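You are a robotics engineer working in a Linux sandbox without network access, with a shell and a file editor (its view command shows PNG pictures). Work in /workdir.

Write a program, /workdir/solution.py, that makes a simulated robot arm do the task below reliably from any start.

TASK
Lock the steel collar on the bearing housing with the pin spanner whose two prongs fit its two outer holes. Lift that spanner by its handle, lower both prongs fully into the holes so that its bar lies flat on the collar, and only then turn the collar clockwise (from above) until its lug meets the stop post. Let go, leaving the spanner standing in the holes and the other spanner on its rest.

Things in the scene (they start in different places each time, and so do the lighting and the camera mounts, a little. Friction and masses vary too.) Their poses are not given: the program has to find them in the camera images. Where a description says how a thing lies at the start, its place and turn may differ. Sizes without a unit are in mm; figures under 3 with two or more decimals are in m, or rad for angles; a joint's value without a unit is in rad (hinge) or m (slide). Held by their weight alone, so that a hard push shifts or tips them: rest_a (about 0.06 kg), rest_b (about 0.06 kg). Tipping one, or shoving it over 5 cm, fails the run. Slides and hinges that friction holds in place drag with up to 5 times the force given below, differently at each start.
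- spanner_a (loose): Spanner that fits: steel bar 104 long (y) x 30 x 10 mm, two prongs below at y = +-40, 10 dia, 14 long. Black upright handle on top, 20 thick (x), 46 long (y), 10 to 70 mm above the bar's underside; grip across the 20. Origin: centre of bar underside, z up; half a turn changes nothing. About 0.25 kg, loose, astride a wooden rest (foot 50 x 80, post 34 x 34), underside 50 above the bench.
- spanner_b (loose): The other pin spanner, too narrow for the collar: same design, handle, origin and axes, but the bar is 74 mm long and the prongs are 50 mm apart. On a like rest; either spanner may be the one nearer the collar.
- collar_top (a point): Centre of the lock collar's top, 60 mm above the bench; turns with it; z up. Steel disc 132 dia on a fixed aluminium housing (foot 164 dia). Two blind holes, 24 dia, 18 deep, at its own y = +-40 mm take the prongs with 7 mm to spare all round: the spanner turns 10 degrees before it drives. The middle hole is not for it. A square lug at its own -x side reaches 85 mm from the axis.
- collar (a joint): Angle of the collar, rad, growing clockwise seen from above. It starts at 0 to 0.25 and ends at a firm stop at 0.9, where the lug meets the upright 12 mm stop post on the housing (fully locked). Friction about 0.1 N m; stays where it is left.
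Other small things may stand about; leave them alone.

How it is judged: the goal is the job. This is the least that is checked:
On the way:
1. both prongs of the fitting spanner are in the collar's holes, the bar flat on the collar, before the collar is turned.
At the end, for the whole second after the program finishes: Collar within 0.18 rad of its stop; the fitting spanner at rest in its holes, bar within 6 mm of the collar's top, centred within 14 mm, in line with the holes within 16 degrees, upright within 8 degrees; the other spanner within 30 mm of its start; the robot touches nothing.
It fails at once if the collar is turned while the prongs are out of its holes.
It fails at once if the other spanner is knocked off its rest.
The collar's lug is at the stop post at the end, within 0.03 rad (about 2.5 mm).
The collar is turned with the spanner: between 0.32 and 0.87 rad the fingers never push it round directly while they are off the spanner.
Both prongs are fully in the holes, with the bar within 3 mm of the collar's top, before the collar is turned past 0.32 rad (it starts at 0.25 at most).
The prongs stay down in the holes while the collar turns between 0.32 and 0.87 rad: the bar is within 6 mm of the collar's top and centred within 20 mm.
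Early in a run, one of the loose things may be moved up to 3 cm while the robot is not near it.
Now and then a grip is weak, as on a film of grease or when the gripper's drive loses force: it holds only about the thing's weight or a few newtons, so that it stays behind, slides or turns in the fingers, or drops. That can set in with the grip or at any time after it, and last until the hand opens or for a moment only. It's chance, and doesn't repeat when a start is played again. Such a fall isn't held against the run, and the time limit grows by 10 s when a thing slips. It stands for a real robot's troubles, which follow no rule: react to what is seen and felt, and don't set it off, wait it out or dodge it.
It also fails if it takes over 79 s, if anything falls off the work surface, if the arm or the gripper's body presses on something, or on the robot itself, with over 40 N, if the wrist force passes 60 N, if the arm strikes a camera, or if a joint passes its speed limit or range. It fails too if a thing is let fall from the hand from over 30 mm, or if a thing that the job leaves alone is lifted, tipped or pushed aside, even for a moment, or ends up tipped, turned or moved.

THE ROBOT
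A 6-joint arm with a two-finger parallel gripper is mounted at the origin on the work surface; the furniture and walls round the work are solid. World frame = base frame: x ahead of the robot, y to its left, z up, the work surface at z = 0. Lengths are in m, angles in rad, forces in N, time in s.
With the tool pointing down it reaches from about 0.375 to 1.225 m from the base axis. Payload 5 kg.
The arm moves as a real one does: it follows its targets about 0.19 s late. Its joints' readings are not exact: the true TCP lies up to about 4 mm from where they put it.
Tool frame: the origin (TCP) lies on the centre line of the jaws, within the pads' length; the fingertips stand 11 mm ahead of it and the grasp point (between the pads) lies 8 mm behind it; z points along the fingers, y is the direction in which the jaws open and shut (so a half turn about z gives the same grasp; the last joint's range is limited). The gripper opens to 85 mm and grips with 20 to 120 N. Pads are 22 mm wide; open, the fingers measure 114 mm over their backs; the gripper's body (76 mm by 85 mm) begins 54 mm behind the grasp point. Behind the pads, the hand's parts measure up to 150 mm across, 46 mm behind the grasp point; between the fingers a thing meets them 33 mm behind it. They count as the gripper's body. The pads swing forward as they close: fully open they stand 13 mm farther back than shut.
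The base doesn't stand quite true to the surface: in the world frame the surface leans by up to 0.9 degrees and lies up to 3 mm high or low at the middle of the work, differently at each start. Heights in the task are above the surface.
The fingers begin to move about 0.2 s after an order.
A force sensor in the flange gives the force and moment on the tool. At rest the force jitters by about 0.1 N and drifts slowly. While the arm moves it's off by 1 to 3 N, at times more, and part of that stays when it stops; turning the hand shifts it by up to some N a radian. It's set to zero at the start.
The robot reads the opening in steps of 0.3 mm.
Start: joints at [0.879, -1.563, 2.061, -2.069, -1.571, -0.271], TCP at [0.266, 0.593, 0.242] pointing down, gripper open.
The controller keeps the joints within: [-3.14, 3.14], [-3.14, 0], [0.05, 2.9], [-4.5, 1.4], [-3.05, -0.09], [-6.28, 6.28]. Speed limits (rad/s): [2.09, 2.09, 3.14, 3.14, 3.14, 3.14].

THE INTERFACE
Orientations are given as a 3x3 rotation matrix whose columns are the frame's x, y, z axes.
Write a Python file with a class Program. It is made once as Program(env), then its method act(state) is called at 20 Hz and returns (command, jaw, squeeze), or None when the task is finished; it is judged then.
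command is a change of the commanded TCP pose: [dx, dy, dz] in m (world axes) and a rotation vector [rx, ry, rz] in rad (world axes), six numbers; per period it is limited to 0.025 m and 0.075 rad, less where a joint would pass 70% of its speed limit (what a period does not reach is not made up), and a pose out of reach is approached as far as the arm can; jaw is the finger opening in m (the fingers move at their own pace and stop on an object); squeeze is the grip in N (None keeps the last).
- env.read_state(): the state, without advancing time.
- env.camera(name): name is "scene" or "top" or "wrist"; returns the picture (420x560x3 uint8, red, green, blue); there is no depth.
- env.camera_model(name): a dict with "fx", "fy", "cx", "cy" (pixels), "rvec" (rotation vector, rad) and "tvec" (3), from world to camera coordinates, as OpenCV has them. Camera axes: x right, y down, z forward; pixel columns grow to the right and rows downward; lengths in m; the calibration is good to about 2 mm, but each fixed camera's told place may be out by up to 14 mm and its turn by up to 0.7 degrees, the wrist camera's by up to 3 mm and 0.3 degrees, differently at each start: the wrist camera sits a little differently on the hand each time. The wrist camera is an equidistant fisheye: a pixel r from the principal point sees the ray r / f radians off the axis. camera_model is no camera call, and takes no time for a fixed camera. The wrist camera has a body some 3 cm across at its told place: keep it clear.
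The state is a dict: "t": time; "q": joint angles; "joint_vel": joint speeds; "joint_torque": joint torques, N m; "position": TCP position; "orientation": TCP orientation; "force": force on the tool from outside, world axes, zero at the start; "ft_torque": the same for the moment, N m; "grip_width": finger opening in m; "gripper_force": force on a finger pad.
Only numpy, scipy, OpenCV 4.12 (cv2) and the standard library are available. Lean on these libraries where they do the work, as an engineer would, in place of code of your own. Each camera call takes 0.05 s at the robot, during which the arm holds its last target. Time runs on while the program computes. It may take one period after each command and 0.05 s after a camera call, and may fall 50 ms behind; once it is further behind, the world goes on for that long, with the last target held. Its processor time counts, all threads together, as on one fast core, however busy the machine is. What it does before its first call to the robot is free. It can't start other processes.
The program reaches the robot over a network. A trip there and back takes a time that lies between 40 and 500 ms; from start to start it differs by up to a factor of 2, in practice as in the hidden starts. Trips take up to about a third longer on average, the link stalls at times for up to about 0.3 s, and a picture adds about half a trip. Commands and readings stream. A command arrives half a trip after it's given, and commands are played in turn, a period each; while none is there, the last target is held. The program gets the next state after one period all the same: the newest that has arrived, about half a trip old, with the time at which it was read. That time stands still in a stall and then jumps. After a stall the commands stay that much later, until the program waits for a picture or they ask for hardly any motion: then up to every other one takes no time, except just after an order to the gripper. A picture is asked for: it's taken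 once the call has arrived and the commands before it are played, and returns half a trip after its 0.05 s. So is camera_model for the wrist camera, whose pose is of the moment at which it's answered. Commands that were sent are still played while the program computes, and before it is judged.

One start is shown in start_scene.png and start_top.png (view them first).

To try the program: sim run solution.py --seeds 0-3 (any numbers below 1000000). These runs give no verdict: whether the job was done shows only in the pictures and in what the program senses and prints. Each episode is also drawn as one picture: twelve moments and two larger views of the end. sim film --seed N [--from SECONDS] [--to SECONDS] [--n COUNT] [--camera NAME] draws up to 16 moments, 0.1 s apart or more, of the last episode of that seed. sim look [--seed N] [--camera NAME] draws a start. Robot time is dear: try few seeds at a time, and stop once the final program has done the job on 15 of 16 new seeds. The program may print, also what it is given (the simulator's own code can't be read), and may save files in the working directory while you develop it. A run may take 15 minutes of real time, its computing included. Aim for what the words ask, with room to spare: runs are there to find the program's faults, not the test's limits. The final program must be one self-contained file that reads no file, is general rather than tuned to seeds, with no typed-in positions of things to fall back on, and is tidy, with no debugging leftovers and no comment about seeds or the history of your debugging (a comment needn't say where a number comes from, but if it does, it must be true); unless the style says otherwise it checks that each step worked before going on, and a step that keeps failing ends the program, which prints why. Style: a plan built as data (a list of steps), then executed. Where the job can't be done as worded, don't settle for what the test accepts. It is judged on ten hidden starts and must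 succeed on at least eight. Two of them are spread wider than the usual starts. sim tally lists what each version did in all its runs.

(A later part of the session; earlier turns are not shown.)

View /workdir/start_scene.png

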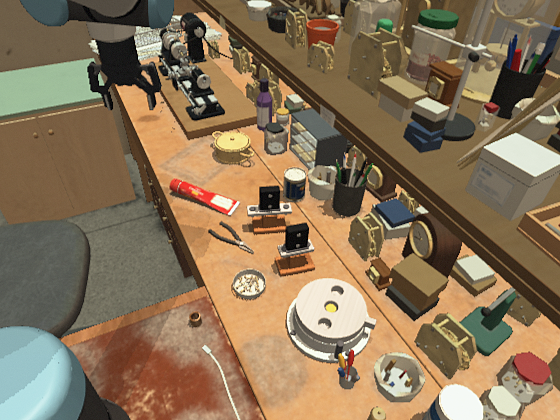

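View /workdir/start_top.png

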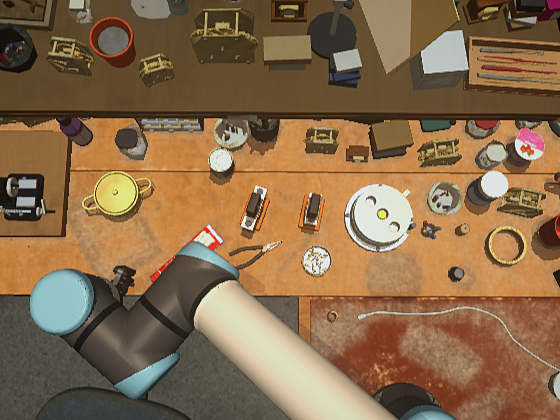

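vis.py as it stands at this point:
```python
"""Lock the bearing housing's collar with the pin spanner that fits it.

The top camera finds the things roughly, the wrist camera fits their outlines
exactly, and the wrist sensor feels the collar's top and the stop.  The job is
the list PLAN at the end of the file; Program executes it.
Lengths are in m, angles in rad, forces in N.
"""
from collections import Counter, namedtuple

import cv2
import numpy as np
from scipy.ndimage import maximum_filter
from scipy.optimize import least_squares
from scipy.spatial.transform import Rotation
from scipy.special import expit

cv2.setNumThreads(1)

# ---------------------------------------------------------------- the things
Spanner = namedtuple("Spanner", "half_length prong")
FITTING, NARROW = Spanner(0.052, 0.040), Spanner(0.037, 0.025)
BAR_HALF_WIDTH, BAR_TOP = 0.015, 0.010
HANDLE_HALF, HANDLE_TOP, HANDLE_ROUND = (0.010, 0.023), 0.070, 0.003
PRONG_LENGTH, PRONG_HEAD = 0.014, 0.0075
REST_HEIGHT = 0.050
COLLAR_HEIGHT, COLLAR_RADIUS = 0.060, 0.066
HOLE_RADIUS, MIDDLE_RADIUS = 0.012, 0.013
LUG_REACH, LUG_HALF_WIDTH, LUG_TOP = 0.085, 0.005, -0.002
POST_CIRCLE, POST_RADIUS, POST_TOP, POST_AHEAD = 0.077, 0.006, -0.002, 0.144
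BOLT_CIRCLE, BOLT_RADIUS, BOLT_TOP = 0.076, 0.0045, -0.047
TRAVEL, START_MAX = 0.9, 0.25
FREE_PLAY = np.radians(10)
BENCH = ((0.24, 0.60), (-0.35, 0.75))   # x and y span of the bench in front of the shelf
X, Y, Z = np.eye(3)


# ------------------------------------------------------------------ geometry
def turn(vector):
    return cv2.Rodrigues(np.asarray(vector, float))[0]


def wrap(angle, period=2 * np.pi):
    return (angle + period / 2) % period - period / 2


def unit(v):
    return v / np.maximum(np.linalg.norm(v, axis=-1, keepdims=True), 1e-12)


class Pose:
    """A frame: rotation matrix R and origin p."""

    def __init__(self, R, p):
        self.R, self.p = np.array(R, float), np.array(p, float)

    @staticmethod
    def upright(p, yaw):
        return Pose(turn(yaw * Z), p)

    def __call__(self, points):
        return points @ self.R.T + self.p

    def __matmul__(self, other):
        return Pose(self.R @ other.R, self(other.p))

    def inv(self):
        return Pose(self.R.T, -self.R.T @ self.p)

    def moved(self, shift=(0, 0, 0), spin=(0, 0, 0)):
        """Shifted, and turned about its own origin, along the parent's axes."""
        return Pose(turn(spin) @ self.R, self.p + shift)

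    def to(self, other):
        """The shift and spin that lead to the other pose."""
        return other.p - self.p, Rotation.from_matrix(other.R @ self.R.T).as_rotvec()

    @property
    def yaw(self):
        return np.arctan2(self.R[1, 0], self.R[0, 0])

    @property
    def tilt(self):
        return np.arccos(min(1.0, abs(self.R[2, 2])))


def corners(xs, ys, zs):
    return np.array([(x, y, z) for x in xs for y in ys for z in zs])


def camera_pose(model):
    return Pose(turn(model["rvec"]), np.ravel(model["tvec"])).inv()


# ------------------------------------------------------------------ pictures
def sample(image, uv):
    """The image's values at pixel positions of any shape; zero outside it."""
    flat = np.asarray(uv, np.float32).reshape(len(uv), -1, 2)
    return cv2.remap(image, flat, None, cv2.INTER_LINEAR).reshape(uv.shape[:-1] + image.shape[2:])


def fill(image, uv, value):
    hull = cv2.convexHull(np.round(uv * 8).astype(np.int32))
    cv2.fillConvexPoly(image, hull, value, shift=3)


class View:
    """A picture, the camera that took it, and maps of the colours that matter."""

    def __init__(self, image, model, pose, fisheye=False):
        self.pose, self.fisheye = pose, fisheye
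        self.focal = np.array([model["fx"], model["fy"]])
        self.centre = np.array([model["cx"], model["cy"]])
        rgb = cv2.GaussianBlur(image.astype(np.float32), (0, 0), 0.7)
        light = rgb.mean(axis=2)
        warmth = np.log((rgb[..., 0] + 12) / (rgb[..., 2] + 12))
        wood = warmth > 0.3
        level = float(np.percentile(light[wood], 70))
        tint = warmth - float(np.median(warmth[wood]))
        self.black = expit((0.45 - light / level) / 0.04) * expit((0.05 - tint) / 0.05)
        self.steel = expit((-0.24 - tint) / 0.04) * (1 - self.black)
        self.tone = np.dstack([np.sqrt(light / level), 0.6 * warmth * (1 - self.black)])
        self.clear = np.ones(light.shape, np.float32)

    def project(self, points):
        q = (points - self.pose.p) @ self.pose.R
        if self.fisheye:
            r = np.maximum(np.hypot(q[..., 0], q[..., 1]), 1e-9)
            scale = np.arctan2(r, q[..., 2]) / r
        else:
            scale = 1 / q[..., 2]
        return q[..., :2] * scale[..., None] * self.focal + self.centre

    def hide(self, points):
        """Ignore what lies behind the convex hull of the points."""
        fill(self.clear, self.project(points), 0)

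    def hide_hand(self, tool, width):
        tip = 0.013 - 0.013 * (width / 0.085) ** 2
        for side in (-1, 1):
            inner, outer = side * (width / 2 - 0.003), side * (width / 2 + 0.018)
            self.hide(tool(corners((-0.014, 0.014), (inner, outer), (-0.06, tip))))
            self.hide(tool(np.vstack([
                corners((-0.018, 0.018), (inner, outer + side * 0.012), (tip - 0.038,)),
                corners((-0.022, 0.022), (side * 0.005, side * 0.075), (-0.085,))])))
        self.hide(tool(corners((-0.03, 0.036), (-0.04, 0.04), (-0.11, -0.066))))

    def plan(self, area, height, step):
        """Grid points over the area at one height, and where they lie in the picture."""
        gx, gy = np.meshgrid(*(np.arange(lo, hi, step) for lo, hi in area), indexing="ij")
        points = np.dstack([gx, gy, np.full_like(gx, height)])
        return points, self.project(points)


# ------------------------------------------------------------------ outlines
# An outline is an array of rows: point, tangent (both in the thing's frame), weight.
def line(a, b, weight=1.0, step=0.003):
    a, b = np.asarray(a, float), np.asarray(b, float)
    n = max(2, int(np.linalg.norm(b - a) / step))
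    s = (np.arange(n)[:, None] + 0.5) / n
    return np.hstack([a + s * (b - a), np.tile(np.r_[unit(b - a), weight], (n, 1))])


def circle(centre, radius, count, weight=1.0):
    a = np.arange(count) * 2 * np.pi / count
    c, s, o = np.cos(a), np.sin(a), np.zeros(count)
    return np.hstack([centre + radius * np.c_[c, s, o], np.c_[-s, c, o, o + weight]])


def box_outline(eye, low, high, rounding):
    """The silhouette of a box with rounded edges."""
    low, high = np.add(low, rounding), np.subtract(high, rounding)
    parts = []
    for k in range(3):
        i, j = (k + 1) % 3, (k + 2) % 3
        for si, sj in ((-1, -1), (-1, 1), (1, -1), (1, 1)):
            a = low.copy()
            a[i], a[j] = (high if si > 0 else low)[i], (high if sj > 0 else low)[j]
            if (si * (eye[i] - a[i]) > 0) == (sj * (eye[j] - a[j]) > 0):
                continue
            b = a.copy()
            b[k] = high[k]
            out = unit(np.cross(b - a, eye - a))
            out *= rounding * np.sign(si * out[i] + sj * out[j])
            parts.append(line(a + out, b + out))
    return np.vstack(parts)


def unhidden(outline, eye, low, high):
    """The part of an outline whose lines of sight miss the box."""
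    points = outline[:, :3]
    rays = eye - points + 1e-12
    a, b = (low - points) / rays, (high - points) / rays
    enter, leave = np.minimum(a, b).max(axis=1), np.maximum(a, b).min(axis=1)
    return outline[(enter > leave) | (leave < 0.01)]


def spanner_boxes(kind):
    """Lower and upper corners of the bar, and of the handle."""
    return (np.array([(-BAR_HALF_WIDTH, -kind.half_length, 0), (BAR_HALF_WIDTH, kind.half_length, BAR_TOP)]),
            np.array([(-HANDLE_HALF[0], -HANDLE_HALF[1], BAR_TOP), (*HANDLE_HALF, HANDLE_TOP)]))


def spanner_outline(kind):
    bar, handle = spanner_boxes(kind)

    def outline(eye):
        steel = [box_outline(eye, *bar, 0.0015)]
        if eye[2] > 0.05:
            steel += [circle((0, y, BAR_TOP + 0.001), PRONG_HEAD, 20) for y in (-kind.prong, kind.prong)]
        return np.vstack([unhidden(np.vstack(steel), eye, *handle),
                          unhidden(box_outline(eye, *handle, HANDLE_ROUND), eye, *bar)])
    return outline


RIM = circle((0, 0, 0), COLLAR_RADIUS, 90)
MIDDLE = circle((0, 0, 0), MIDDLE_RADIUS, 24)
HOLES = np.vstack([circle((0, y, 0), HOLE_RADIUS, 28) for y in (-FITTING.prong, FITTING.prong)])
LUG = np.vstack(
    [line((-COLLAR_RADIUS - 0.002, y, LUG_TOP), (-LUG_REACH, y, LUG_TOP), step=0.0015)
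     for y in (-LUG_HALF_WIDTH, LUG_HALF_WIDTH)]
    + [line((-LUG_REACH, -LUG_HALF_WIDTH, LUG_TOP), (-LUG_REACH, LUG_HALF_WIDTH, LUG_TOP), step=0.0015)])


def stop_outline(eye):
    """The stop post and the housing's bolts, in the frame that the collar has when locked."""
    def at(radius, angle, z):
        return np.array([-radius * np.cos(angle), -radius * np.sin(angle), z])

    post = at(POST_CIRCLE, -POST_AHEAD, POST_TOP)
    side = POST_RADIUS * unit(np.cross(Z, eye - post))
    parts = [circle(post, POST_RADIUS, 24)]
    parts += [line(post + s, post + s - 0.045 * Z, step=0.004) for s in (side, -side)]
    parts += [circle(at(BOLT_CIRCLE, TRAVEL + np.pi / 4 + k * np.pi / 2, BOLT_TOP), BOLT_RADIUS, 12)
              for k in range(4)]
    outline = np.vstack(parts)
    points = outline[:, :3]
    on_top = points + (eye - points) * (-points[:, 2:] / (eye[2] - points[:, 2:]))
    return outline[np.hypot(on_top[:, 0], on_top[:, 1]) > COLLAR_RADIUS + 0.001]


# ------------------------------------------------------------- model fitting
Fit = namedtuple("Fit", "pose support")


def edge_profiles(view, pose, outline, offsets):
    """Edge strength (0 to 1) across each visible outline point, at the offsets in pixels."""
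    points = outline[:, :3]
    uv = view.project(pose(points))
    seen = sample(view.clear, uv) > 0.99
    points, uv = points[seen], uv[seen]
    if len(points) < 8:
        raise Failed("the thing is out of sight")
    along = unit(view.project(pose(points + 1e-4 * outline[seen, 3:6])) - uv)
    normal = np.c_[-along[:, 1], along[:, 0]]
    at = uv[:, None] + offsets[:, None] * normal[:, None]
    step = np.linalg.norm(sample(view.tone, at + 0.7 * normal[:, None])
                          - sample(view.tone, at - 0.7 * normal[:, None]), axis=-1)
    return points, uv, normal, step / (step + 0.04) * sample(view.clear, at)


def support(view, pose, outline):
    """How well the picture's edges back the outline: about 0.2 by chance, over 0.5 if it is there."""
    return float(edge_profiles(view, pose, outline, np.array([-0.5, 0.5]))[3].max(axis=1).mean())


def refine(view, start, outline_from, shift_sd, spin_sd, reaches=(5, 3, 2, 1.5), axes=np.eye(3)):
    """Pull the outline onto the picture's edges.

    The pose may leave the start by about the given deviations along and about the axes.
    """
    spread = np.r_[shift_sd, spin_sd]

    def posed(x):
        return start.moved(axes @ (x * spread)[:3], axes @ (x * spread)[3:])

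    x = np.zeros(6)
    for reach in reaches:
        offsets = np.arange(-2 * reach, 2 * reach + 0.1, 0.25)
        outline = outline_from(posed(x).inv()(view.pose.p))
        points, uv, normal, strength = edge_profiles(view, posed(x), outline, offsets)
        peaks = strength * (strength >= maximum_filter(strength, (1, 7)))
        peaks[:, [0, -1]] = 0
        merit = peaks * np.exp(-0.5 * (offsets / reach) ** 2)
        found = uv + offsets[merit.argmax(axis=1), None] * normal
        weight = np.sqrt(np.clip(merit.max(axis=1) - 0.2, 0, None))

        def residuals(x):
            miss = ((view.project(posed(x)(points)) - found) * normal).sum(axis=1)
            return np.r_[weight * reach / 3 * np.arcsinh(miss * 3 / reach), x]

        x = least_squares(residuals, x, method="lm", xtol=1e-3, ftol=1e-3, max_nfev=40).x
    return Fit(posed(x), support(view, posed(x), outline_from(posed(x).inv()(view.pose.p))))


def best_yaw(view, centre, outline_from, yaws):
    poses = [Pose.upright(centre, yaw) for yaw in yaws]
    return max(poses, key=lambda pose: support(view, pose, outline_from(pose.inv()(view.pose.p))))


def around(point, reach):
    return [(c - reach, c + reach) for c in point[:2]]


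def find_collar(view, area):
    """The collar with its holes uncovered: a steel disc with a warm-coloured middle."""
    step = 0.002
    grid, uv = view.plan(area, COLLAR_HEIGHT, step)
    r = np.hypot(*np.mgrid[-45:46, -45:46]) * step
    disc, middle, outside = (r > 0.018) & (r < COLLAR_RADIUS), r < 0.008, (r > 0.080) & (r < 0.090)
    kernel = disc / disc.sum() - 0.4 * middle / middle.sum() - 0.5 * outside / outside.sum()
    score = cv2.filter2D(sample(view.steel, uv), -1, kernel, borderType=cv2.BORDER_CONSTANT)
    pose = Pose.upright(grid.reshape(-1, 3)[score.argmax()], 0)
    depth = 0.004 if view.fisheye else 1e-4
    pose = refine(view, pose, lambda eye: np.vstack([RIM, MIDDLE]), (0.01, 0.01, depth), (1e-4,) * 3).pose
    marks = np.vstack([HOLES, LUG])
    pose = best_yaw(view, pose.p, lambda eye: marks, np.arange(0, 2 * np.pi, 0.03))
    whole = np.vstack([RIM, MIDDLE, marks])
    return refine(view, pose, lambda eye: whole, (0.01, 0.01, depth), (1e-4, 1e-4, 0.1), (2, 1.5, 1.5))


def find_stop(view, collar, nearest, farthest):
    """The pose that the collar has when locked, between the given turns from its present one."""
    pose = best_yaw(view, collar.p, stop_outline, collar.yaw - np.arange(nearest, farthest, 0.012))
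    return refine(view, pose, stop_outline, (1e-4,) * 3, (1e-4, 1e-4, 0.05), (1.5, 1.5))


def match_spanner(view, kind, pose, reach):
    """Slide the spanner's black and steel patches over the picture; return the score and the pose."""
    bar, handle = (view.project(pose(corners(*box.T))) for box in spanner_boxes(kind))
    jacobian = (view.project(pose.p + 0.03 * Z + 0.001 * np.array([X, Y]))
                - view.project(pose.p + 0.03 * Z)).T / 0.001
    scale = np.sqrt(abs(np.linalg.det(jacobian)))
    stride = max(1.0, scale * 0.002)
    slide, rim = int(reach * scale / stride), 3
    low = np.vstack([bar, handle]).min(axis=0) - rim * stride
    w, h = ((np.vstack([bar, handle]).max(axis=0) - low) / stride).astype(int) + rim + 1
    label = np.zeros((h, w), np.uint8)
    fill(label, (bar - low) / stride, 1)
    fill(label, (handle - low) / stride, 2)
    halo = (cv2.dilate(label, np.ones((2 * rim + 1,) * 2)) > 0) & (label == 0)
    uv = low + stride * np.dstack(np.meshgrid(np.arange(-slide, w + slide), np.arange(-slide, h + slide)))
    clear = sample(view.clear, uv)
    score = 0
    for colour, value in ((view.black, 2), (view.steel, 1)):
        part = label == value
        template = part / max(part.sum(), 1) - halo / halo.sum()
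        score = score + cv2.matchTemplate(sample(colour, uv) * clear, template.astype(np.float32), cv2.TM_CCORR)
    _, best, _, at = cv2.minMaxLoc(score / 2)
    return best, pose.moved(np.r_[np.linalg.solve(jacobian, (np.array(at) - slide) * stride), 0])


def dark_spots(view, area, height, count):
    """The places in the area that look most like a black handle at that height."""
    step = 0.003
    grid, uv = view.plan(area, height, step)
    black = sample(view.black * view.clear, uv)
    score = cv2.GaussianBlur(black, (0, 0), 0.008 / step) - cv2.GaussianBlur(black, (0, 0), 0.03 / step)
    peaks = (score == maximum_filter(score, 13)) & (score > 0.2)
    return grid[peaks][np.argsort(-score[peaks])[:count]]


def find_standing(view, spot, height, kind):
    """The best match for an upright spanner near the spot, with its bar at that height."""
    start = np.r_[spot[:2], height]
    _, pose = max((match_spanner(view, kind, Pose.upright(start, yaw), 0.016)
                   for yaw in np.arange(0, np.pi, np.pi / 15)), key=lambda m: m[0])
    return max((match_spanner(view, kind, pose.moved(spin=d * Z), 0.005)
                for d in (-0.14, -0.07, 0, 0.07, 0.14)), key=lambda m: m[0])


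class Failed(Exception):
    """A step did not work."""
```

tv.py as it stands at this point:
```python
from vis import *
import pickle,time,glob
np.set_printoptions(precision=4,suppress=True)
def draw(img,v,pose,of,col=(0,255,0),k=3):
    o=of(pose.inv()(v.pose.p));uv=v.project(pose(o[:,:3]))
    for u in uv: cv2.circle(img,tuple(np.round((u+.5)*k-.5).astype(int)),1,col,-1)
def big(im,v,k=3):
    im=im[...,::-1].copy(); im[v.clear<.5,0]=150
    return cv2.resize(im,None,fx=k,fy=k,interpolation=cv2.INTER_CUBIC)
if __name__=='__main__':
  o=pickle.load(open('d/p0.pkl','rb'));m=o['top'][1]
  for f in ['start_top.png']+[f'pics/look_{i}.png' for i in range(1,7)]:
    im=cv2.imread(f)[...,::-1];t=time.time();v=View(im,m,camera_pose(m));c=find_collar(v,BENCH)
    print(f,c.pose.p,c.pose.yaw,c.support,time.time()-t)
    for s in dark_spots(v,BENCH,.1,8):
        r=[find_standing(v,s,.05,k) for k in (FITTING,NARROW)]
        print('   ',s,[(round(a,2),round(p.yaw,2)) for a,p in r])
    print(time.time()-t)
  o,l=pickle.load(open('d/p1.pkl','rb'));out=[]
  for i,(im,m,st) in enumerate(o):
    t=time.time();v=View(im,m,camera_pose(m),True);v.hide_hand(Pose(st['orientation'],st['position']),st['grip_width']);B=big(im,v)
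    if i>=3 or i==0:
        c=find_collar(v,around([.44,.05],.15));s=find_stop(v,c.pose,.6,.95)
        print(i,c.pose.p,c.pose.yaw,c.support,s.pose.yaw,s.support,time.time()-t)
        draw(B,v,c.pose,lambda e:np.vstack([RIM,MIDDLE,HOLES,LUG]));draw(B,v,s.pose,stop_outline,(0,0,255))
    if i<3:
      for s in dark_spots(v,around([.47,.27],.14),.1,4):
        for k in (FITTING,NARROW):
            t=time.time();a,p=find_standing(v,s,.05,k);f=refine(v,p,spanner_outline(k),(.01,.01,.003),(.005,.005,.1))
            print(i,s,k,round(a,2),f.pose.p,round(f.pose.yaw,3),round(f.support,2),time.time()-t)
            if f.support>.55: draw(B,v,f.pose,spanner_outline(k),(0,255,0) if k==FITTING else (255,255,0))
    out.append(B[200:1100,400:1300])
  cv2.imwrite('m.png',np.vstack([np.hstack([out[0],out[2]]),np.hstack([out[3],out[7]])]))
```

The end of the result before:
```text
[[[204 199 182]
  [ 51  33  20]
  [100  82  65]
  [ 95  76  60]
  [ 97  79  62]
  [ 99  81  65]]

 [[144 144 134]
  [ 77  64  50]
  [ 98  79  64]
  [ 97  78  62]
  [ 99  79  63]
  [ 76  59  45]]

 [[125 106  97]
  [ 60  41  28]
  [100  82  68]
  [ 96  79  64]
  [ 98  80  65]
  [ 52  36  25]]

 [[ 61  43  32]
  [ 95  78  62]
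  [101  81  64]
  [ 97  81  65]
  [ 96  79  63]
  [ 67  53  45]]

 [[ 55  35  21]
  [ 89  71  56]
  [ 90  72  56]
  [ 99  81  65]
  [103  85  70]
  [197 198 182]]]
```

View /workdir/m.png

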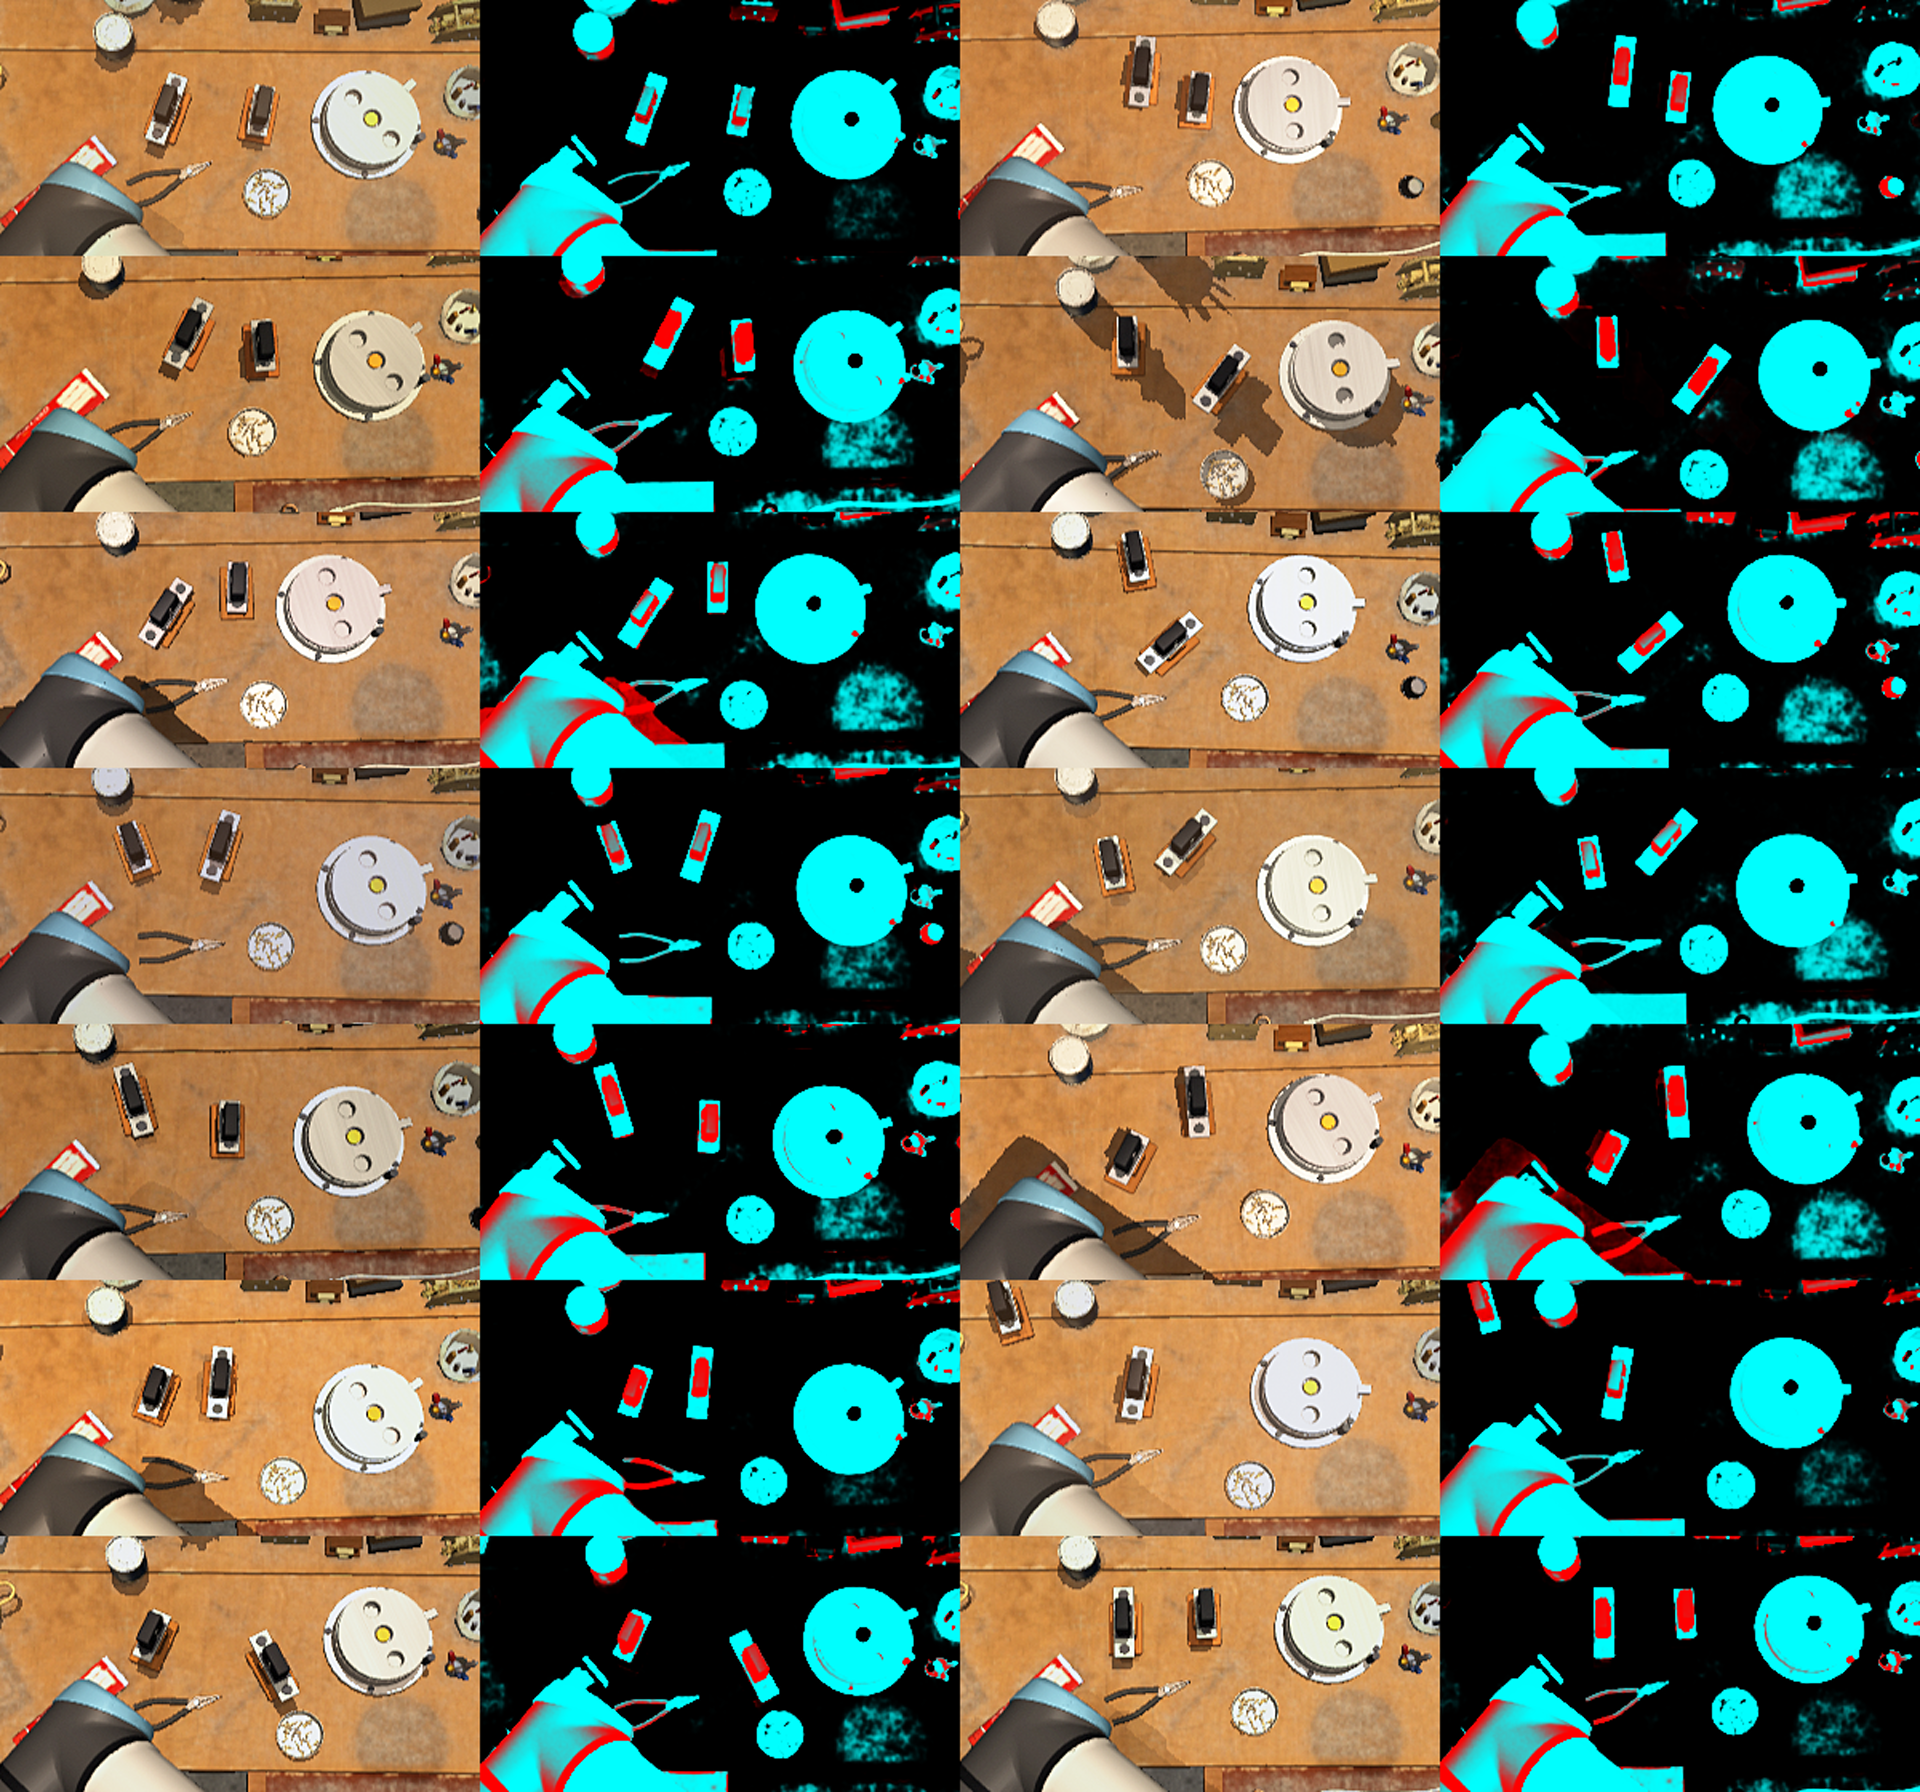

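```bash
cd /workdir; python3 - <<'E'
s=open('vis.py').read()
def rep(a,b):
    global s
    assert a in s,a
    s=s.replace(a,b)
rep('''        self.black = expit((0.45 - light / level) / 0.04) * expit((0.05 - tint) / 0.05)
        self.steel = expit((-0.24 - tint) / 0.04) * (1 - self.black)
        self.tone = np.dstack([np.sqrt(light / level), 0.6 * warmth * (1 - self.black)])
''','''        deep = expit((0.42 - light / level) / 0.04) * expit((-0.05 - tint) / 0.05)
        self.grey = np.maximum(expit((-0.22 - tint) / 0.04), deep)
        self.black = self.grey * expit((0.6 - light / level) / 0.07)
        self.tone = np.dstack([np.sqrt(light / level), 0.6 * warmth * (1 - deep)])
''')
rep('''        tip = 0.013 - 0.013 * (width / 0.085) ** 2
''','''        tip = 0.012 - 0.013 * (width / 0.085) ** 3
''')
rep('''side * (width / 2 - 0.003), side * (width / 2 + 0.018)''','''side * (width / 2 - 0.002), side * (width / 2 + 0.016)''')
rep('''corners((-0.014, 0.014), (inner, outer), (-0.06, tip))''','''corners((-0.013, 0.013), (inner, outer), (-0.06, tip))''')
rep('''corners((-0.018, 0.018), (inner, outer + side * 0.012), (tip - 0.038,)),
                corners((-0.022, 0.022), (side * 0.005, side * 0.075), (-0.085,))''','''corners((-0.016, 0.016), (inner, outer + side * 0.012), (tip - 0.042,)),
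                corners((-0.02, 0.02), (side * 0.008, side * 0.07), (-0.085,))''')
rep('''self.hide(tool(corners((-0.03, 0.036), (-0.04, 0.04), (-0.11, -0.066))))''','''self.hide(tool(corners((-0.016, 0.016), (-0.04, 0.04), (-0.11, -0.064))))''')
a=s.index('def find_collar');b=s.index('def find_stop')
s=s[:a]+'''def find_axis(view, area):
    """The collar's centre: a grey disc with a warm-coloured middle, inside a round edge."""
    step = 0.0015
    grid, uv = view.plan(area, COLLAR_HEIGHT, step)
    kx, ky = np.mgrid[-60:61, -60:61] * step
    r, a = np.hypot(kx, ky), np.arctan2(ky, kx)
    clear = sample(view.clear, uv)

    def response(image, kernel):
        return cv2.filter2D(image * clear, -1, kernel, borderType=cv2.BORDER_CONSTANT)

    def share(mask):
        return mask / mask.sum()

    disc, middle, outside = (r > 0.018) & (r < COLLAR_RADIUS), r < 0.008, (r > 0.080) & (r < 0.090)
    score = response(sample(view.grey - view.black, uv) - 0.5,
                     share(disc) - 0.4 * share(middle) - 0.5 * share(outside))
    gx, gy = np.gradient(sample(view.tone[..., 0], uv))
    size = np.hypot(gx, gy) + 1e-9
    edge, direction = size / (size + 0.015), 2 * np.arctan2(gy, gx)
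    ring = share(abs(r - COLLAR_RADIUS) < 0.002) + 0.5 * share(abs(r - MIDDLE_RADIUS) < 0.0015)
    score += sum(response(edge * f(direction), ring * f(2 * a)) for f in (np.cos, np.sin))
    return grid.reshape(-1, 3)[score.argmax()]


def find_collar(view, area, depth_sd):
    """The pose of the collar while its holes are uncovered."""
    shift_sd = (0.01, 0.01, depth_sd)
    pose = Pose.upright(find_axis(view, area), 0)
    pose = refine(view, pose, lambda eye: np.vstack([RIM, MIDDLE]), shift_sd, (1e-4,) * 3, (3, 3, 2, 1.5)).pose
    marks = np.vstack([HOLES, LUG])
    pose = best_yaw(view, pose.p, lambda eye: marks, np.arange(0, 2 * np.pi, 0.03))
    whole = np.vstack([RIM, MIDDLE, marks])
    return refine(view, pose, lambda eye: whole, shift_sd, (1e-4, 1e-4, 0.1), (2, 1.5, 1.5))


'''+s[b:]
rep('''    for colour, value in ((view.black, 2), (view.steel, 1)):
        part = label == value
        template = part / max(part.sum(), 1) - halo / halo.sum()
        score = score + cv2.matchTemplate(sample(colour, uv) * clear, template.astype(np.float32), cv2.TM_CCORR)
''','''    for colour, inside, outside in ((view.grey, label > 0, halo), (view.black, label == 2, halo | (label == 1))):
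        template = inside / inside.sum() - outside / outside.sum()
        score = score + cv2.matchTemplate((sample(colour, uv) - 0.5) * clear,
                                          template.astype(np.float32), cv2.TM_CCORR)
''')
rep("Slide the spanner's black and steel patches","Slide the spanner's shape")
rep('''

class Failed(Exception):
    """A step did not work."""
''','')
rep('''

# ------------------------------------------------------------------ geometry''','''

class Failed(Exception):
    """A step did not work."""


# ------------------------------------------------------------------ geometry''')
open('vis.py','w').write(s)
t=open('tv.py').read()
t=t.replace("find_collar(v,BENCH)","find_collar(v,BENCH,1e-4)").replace(",.15));",",.15),.004);").replace("range(1,7)","list(range(1,7))+list(range(9,19))")
t=t.replace("print('   ',s,[(round(a,2),round(p.yaw,2)) for a,p in r])","if max(r[0][0],r[1][0])>.4: print('   ',s,[(round(a,2),round(float(p.yaw),2)) for a,p in r])").replace("BENCH,.1,8","BENCH,.1,12")
open('tv.py','w').write(t)
E
python3 tv.py
```

View /workdir/m.png

```text
start_top.png [0.4252 0.0574 0.06  ] 2.268133615418451 0.7823617458343506 0.10628199577331543
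    [0.597 0.628 0.1  ] [(0.5, 0.91), (0.56, 0.91)]
    [0.597 0.319 0.1  ] [(0.47, 0.84), (0.49, 0.77)]
    [ 0.468 -0.14   0.1  ] [(0.41, 1.82), (0.45, 1.68)]
    [0.597 0.721 0.1  ] [(0.51, -0.14), (0.52, 0.14)]
    [0.3   0.619 0.1  ] [(0.35, 1.19), (0.43, 2.3)]
    [0.423 0.22  0.1  ] [(0.51, 1.33), (0.61, 1.33)]
0.5388944149017334
pics/look_1.png [0.4445 0.0511 0.06  ] 2.221042334818125 0.7874888181686401 0.09963202476501465
    [0.465 0.211 0.1  ] [(0.74, 1.61), (0.84, 1.61)]
    [0.483 0.316 0.1  ] [(0.84, 1.12), (0.73, 1.12)]
    [0.318 0.634 0.1  ] [(0.38, 1.61), (0.42, 2.51)]
0.5092968940734863
pics/look_2.png [0.4256 0.1528 0.06  ] 1.642605683897755 0.7787625193595886 0.0970005989074707
    [0.474 0.385 0.1  ] [(0.83, 0.84), (0.72, 0.84)]
    [0.471 0.283 0.1  ] [(0.73, 1.33), (0.83, 1.33)]
    [0.597 0.031 0.1  ] [(0.4, 0.28), (0.41, 0.28)]
    [0.597 0.631 0.1  ] [(0.51, 0.91), (0.56, 0.91)]
0.5192146301269531
pics/look_3.png [0.4663 0.1081 0.06  ] 1.8125377829899085 0.7693859338760376 0.10669708251953125
    [0.498 0.247 0.1  ] [(0.68, 1.54), (0.78, 1.54)]
    [0.459 0.343 0.1  ] [(0.78, 0.98), (0.66, 0.98)]
    [0.321 0.616 0.1  ] [(0.41, 1.33), (0.43, 1.33)]
0.5064725875854492
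pics/look_4.png [0.4577 0.1551 0.06  ] 1.5341752648284173 0.7789696455001831 0.08709335327148438
    [0.303 0.181 0.1  ] [(0.74, 1.54), (0.85, 1.54)]
    [0.597 0.334 0.1  ] [(0.52, 0.84), (0.56, 0.7)]
    [0.459 0.313 0.1  ] [(0.86, 1.4), (0.75, 1.47)]
    [ 0.48  -0.137  0.1  ] [(0.45, 1.82), (0.49, 1.82)]
    [0.582 0.649 0.1  ] [(0.54, 1.05), (0.6, 0.98)]
    [0.597 0.739 0.1  ] [(0.54, 0.0), (0.54, 0.14)]
    [0.279 0.628 0.1  ] [(0.38, 2.72), (0.45, 2.58)]
0.4838979244232178
pics/look_5.png [0.3918 0.0496 0.06  ] 1.809991807664666 0.809756338596344 0.09585738182067871
    [0.495 0.514 0.1  ] [(0.71, 1.26), (0.81, 1.26)]
    [0.516 0.322 0.1  ] [(0.83, 0.84), (0.73, 0.91)]
    [0.597 0.631 0.1  ] [(0.53, 0.91), (0.59, 0.91)]
    [ 0.48 -0.14  0.1 ] [(0.47, 1.82), (0.5, 1.68)]
    [0.597 0.724 0.1  ] [(0.53, -0.14), (0.55, 0.14)]
    [0.312 0.619 0.1  ] [(0.37, 0.98), (0.44, 1.68)]
0.5067315101623535
pics/look_6.png [0.4275 0.0497 0.06  ] 1.8660043503463755 0.7797428965568542 0.09494233131408691
    [0.489 0.268 0.1  ] [(0.77, 1.26), (0.65, 1.26)]
    [0.483 0.391 0.1  ] [(0.66, 1.95), (0.76, 1.95)]
    [ 0.492 -0.137  0.1  ] [(0.4, 1.61), (0.43, 1.82)]
    [0.333 0.628 0.1  ] [(0.34, 2.72), (0.44, 2.51)]
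0.4856534004211426
pics/look_9.png [0.434 0.081 0.06 ] 1.8081561343182306 0.8067995309829712 0.09183979034423828
    [0.453 0.259 0.1  ] [(0.73, 1.47), (0.83, 1.47)]
    [0.48  0.388 0.1  ] [(0.86, 1.81), (0.74, 1.88)]
    [ 0.51  -0.125  0.1  ] [(0.47, 1.75), (0.5, 1.61)]
    [0.321 0.649 0.1  ] [(0.38, 1.33), (0.46, 2.37)]
0.5083379745483398
pics/look_10.png [0.4048 0.0538 0.06  ] 2.1594035469912845 0.7597334980964661 0.09794902801513672
    [0.438 0.361 0.1  ] [(0.72, 1.26), (0.83, 1.19)]
    [0.597 0.64  0.1  ] [(0.54, 0.91), (0.59, 0.91)]
    [0.444 0.271 0.1  ] [(0.85, 1.47), (0.75, 1.47)]
    [ 0.495 -0.134  0.1  ] [(0.43, 1.68), (0.46, 1.68)]
    [0.597 0.736 0.1  ] [(0.52, 0.0), (0.54, 0.14)]
    [0.303 0.625 0.1  ] [(0.43, 1.19), (0.52, 1.68)]
0.5107395648956299
pics/look_11.png [0.4541 0.0399 0.06  ] 1.9452788874950162 0.8022363185882568 0.0942237377166748
    [0.408 0.199 0.1  ] [(0.83, 2.02), (0.72, 2.02)]
    [0.45  0.367 0.1  ] [(0.73, 1.19), (0.82, 1.19)]
    [ 0.483 -0.158  0.1  ] [(0.45, 1.61), (0.49, 1.68)]
    [0.324 0.604 0.1  ] [(0.35, 1.47), (0.44, 2.02)]
0.5115454196929932
pics/look_12.png [0.4473 0.1116 0.06  ] 1.5852975823522704 0.7628568410873413 0.09698987007141113
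    [ 0.315 -0.296  0.1  ] [(0.43, 1.88), (0.46, 1.95)]
    [0.456 0.247 0.1  ] [(0.69, 1.4), (0.8, 1.4)]
    [0.489 0.325 0.1  ] [(0.81, 1.47), (0.72, 1.47)]
    [0.597 0.652 0.1  ] [(0.51, 1.05), (0.56, 1.12)]
0.5149524211883545
pics/look_13.png [0.4331 0.0454 0.06  ] 1.6609727635271598 0.799629271030426 0.08770060539245605
    [0.597 0.313 0.1  ] [(0.47, 2.86), (0.48, 0.56)]
    [0.42  0.214 0.1  ] [(0.86, 0.91), (0.74, 0.98)]
    [0.465 0.343 0.1  ] [(0.74, 1.61), (0.84, 1.61)]
    [0.597 0.628 0.1  ] [(0.51, 0.91), (0.56, 0.91)]
    [0.303 0.622 0.1  ] [(0.37, 1.61), (0.44, 1.74)]
    [0.555 0.016 0.1  ] [(0.42, 0.14), (0.43, 0.28)]
0.4842495918273926
pics/look_14.png [0.4662 0.0901 0.06  ] 1.5331031057768303 0.7539957761764526 0.08996796607971191
    [0.525 0.331 0.1  ] [(0.72, 1.68), (0.82, 1.75)]
    [0.408 0.289 0.1  ] [(0.82, 0.7), (0.7, 0.7)]
    [ 0.474 -0.131  0.1  ] [(0.46, 1.68), (0.49, 1.68)]
    [0.567 0.031 0.1  ] [(0.4, 0.21), (0.41, 0.28)]
    [0.33  0.628 0.1  ] [(0.35, 1.19), (0.41, 1.68)]
0.4842798709869385
pics/look_15.png [0.4265 0.0777 0.06  ] 1.6850334009502361 0.7491527795791626 0.09174561500549316
    [0.495 0.256 0.1  ] [(0.81, 0.84), (0.68, 0.84)]
    [0.471 0.37  0.1  ] [(0.68, 1.75), (0.79, 1.75)]
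    [0.45  0.364 0.1  ] [(0.68, 1.75), (0.79, 1.75)]
    [0.324 0.616 0.1  ] [(0.38, 1.12), (0.41, 0.98)]
0.49158239364624023
pics/look_16.png [0.4547 0.0605 0.06  ] 2.0249754654828402 0.7816072702407837 0.09643220901489258
    [0.408 0.346 0.1  ] [(0.76, 1.12), (0.88, 1.12)]
    [0.492 0.25  0.1  ] [(0.87, 1.61), (0.74, 1.61)]
    [0.591 0.637 0.1  ] [(0.52, 0.91), (0.58, 1.05)]
    [0.597 0.325 0.1  ] [(0.47, 2.93), (0.47, 2.93)]
0.49258995056152344
pics/look_17.png [0.4422 0.0864 0.06  ] 1.5122828856146726 0.7471873164176941 0.09281420707702637
    [ 0.489 -0.158  0.1  ] [(0.47, 1.75), (0.5, 1.82)]
    [0.564 0.517 0.1  ] [(0.63, 1.88), (0.72, 1.81)]
    [0.462 0.331 0.1  ] [(0.7, 1.4), (0.58, 1.4)]
    [0.597 0.631 0.1  ] [(0.52, 0.91), (0.58, 0.91)]
    [0.318 0.628 0.1  ] [(0.35, 1.05), (0.43, 1.82)]
0.4888136386871338
pics/look_18.png [0.4711 0.0513 0.06  ] 1.8231022743446528 0.7878194451332092 0.09695219993591309
    [0.483 0.238 0.1  ] [(0.72, 1.61), (0.82, 1.61)]
    [0.468 0.349 0.1  ] [(0.83, 1.54), (0.72, 1.61)]
    [ 0.489 -0.149  0.1  ] [(0.46, 1.75), (0.49, 1.82)]
    [0.324 0.61  0.1  ] [(0.39, 1.47), (0.47, 1.82)]
0.4978518486022949
0 [0.46   0.029  0.0624] 2.2247832744085057 0.7644258141517639 1.390127943150856 0.791926920413971 0.08859753608703613
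0 [0.477 0.19  0.1  ] Spanner(half_length=0.052, prong=0.04) 0.67 [0.487  0.1866 0.0466] 1.625 0.68 0.037448883056640625
0 [0.477 0.19  0.1  ] Spanner(half_length=0.037, prong=0.025) 0.71 [0.4863 0.1868 0.047 ] 1.628 0.83 0.03471779823303223
0 [0.609 0.298 0.1  ] Spanner(half_length=0.052, prong=0.04) 0.27 [0.6254 0.3013 0.05  ] 0.799 0.39 0.03908109664916992
0 [0.609 0.298 0.1  ] Spanner(half_length=0.037, prong=0.025) 0.28 [0.6292 0.3008 0.0501] 2.944 0.38 0.0362398624420166
0 [0.549 0.364 0.1  ] Spanner(half_length=0.052, prong=0.04) 0.24 [0.5643 0.3846 0.0497] 1.421 0.36 0.03830909729003906
0 [0.549 0.364 0.1  ] Spanner(half_length=0.037, prong=0.025) 0.24 [0.5486 0.3799 0.0499] 0.133 0.38 0.0358583927154541
0 [0.516 0.289 0.1  ] Spanner(half_length=0.052, prong=0.04) 0.64 [0.5055 0.2936 0.0473] 1.088 0.81 0.03548765182495117
0 [0.516 0.289 0.1  ] Spanner(half_length=0.037, prong=0.025) 0.54 [0.5057 0.2936 0.0469] 1.095 0.73 0.034748077392578125
1 [0.459 0.205 0.1  ] Spanner(half_length=0.052, prong=0.04) 0.36 [0.471  0.2139 0.05  ] 2.69 0.37 0.03988385200500488
1 [0.459 0.205 0.1  ] Spanner(half_length=0.037, prong=0.025) 0.33 [0.4721 0.2095 0.0498] 2.789 0.52 0.03490185737609863
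1 [0.519 0.286 0.1  ] Spanner(half_length=0.052, prong=0.04) 0.78 [0.5027 0.293  0.049 ] 1.089 0.83 0.039008140563964844
1 [0.519 0.286 0.1  ] Spanner(half_length=0.037, prong=0.025) 0.72 [0.5014 0.2937 0.0503] 1.093 0.75 0.03833270072937012
1 [0.585 0.334 0.1  ] Spanner(half_length=0.052, prong=0.04) 0.14 [0.6056 0.3258 0.05  ] 1.114 0.28 0.03938579559326172
1 [0.585 0.334 0.1  ] Spanner(half_length=0.037, prong=0.025) 0.14 [0.6093 0.3272 0.0501] 1.303 0.28 0.041422367095947266
1 [0.456 0.142 0.1  ] Spanner(half_length=0.052, prong=0.04) 0.17 [0.448  0.1279 0.0531] 1.528 0.39 0.043776512145996094
1 [0.456 0.142 0.1  ] Spanner(half_length=0.037, prong=0.025) 0.18 [0.4469 0.1322 0.0504] 1.424 0.39 0.040514230728149414
2 [0.507 0.292 0.1  ] Spanner(half_length=0.052, prong=0.04) 0.66 [0.5025 0.2931 0.0493] 1.089 0.83 0.03948569297790527
2 [0.507 0.292 0.1  ] Spanner(half_length=0.037, prong=0.025) 0.63 [0.4912 0.2991 0.05  ] 1.091 0.73 0.035250186920166016
2 [0.456 0.211 0.1  ] Spanner(half_length=0.052, prong=0.04) 0.32 [0.4659 0.1848 0.0489] 0.371 0.39 0.04112720489501953
2 [0.456 0.211 0.1  ] Spanner(half_length=0.037, prong=0.025) 0.33 [0.4656 0.1855 0.0495] 0.353 0.41 0.0380864143371582
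2 [0.534 0.385 0.1  ] Spanner(half_length=0.052, prong=0.04) 0.26 [0.5472 0.3745 0.0502] 2.822 0.34 0.0429377555847168
2 [0.534 0.385 0.1  ] Spanner(half_length=0.037, prong=0.025) 0.22 [0.5384 0.3708 0.05  ] 2.87 0.32 0.04019045829772949
3 [0.4606 0.0294 0.0608] 2.2219719688604394 0.6975187063217163 1.3927858603364758 0.6929053664207458 0.1041262149810791
4 [0.4604 0.0298 0.0605] 2.2214977774679916 0.7012890577316284 1.3941020721848032 0.6450875401496887 0.10151124000549316
5 [0.457  0.0271 0.0603] 2.2294313252339717 0.6508106589317322 1.3907989232863194 0.7179504036903381 0.09640121459960938
6 [0.4537 0.0289 0.0609] 2.215888802100325 0.6811196804046631 1.4038257718925846 0.7115131616592407 0.09454774856567383
7 [0.459  0.0279 0.0606] 2.2182395226480067 0.6825647950172424 1.3953433906305797 0.6902983784675598 0.08880019187927246
```

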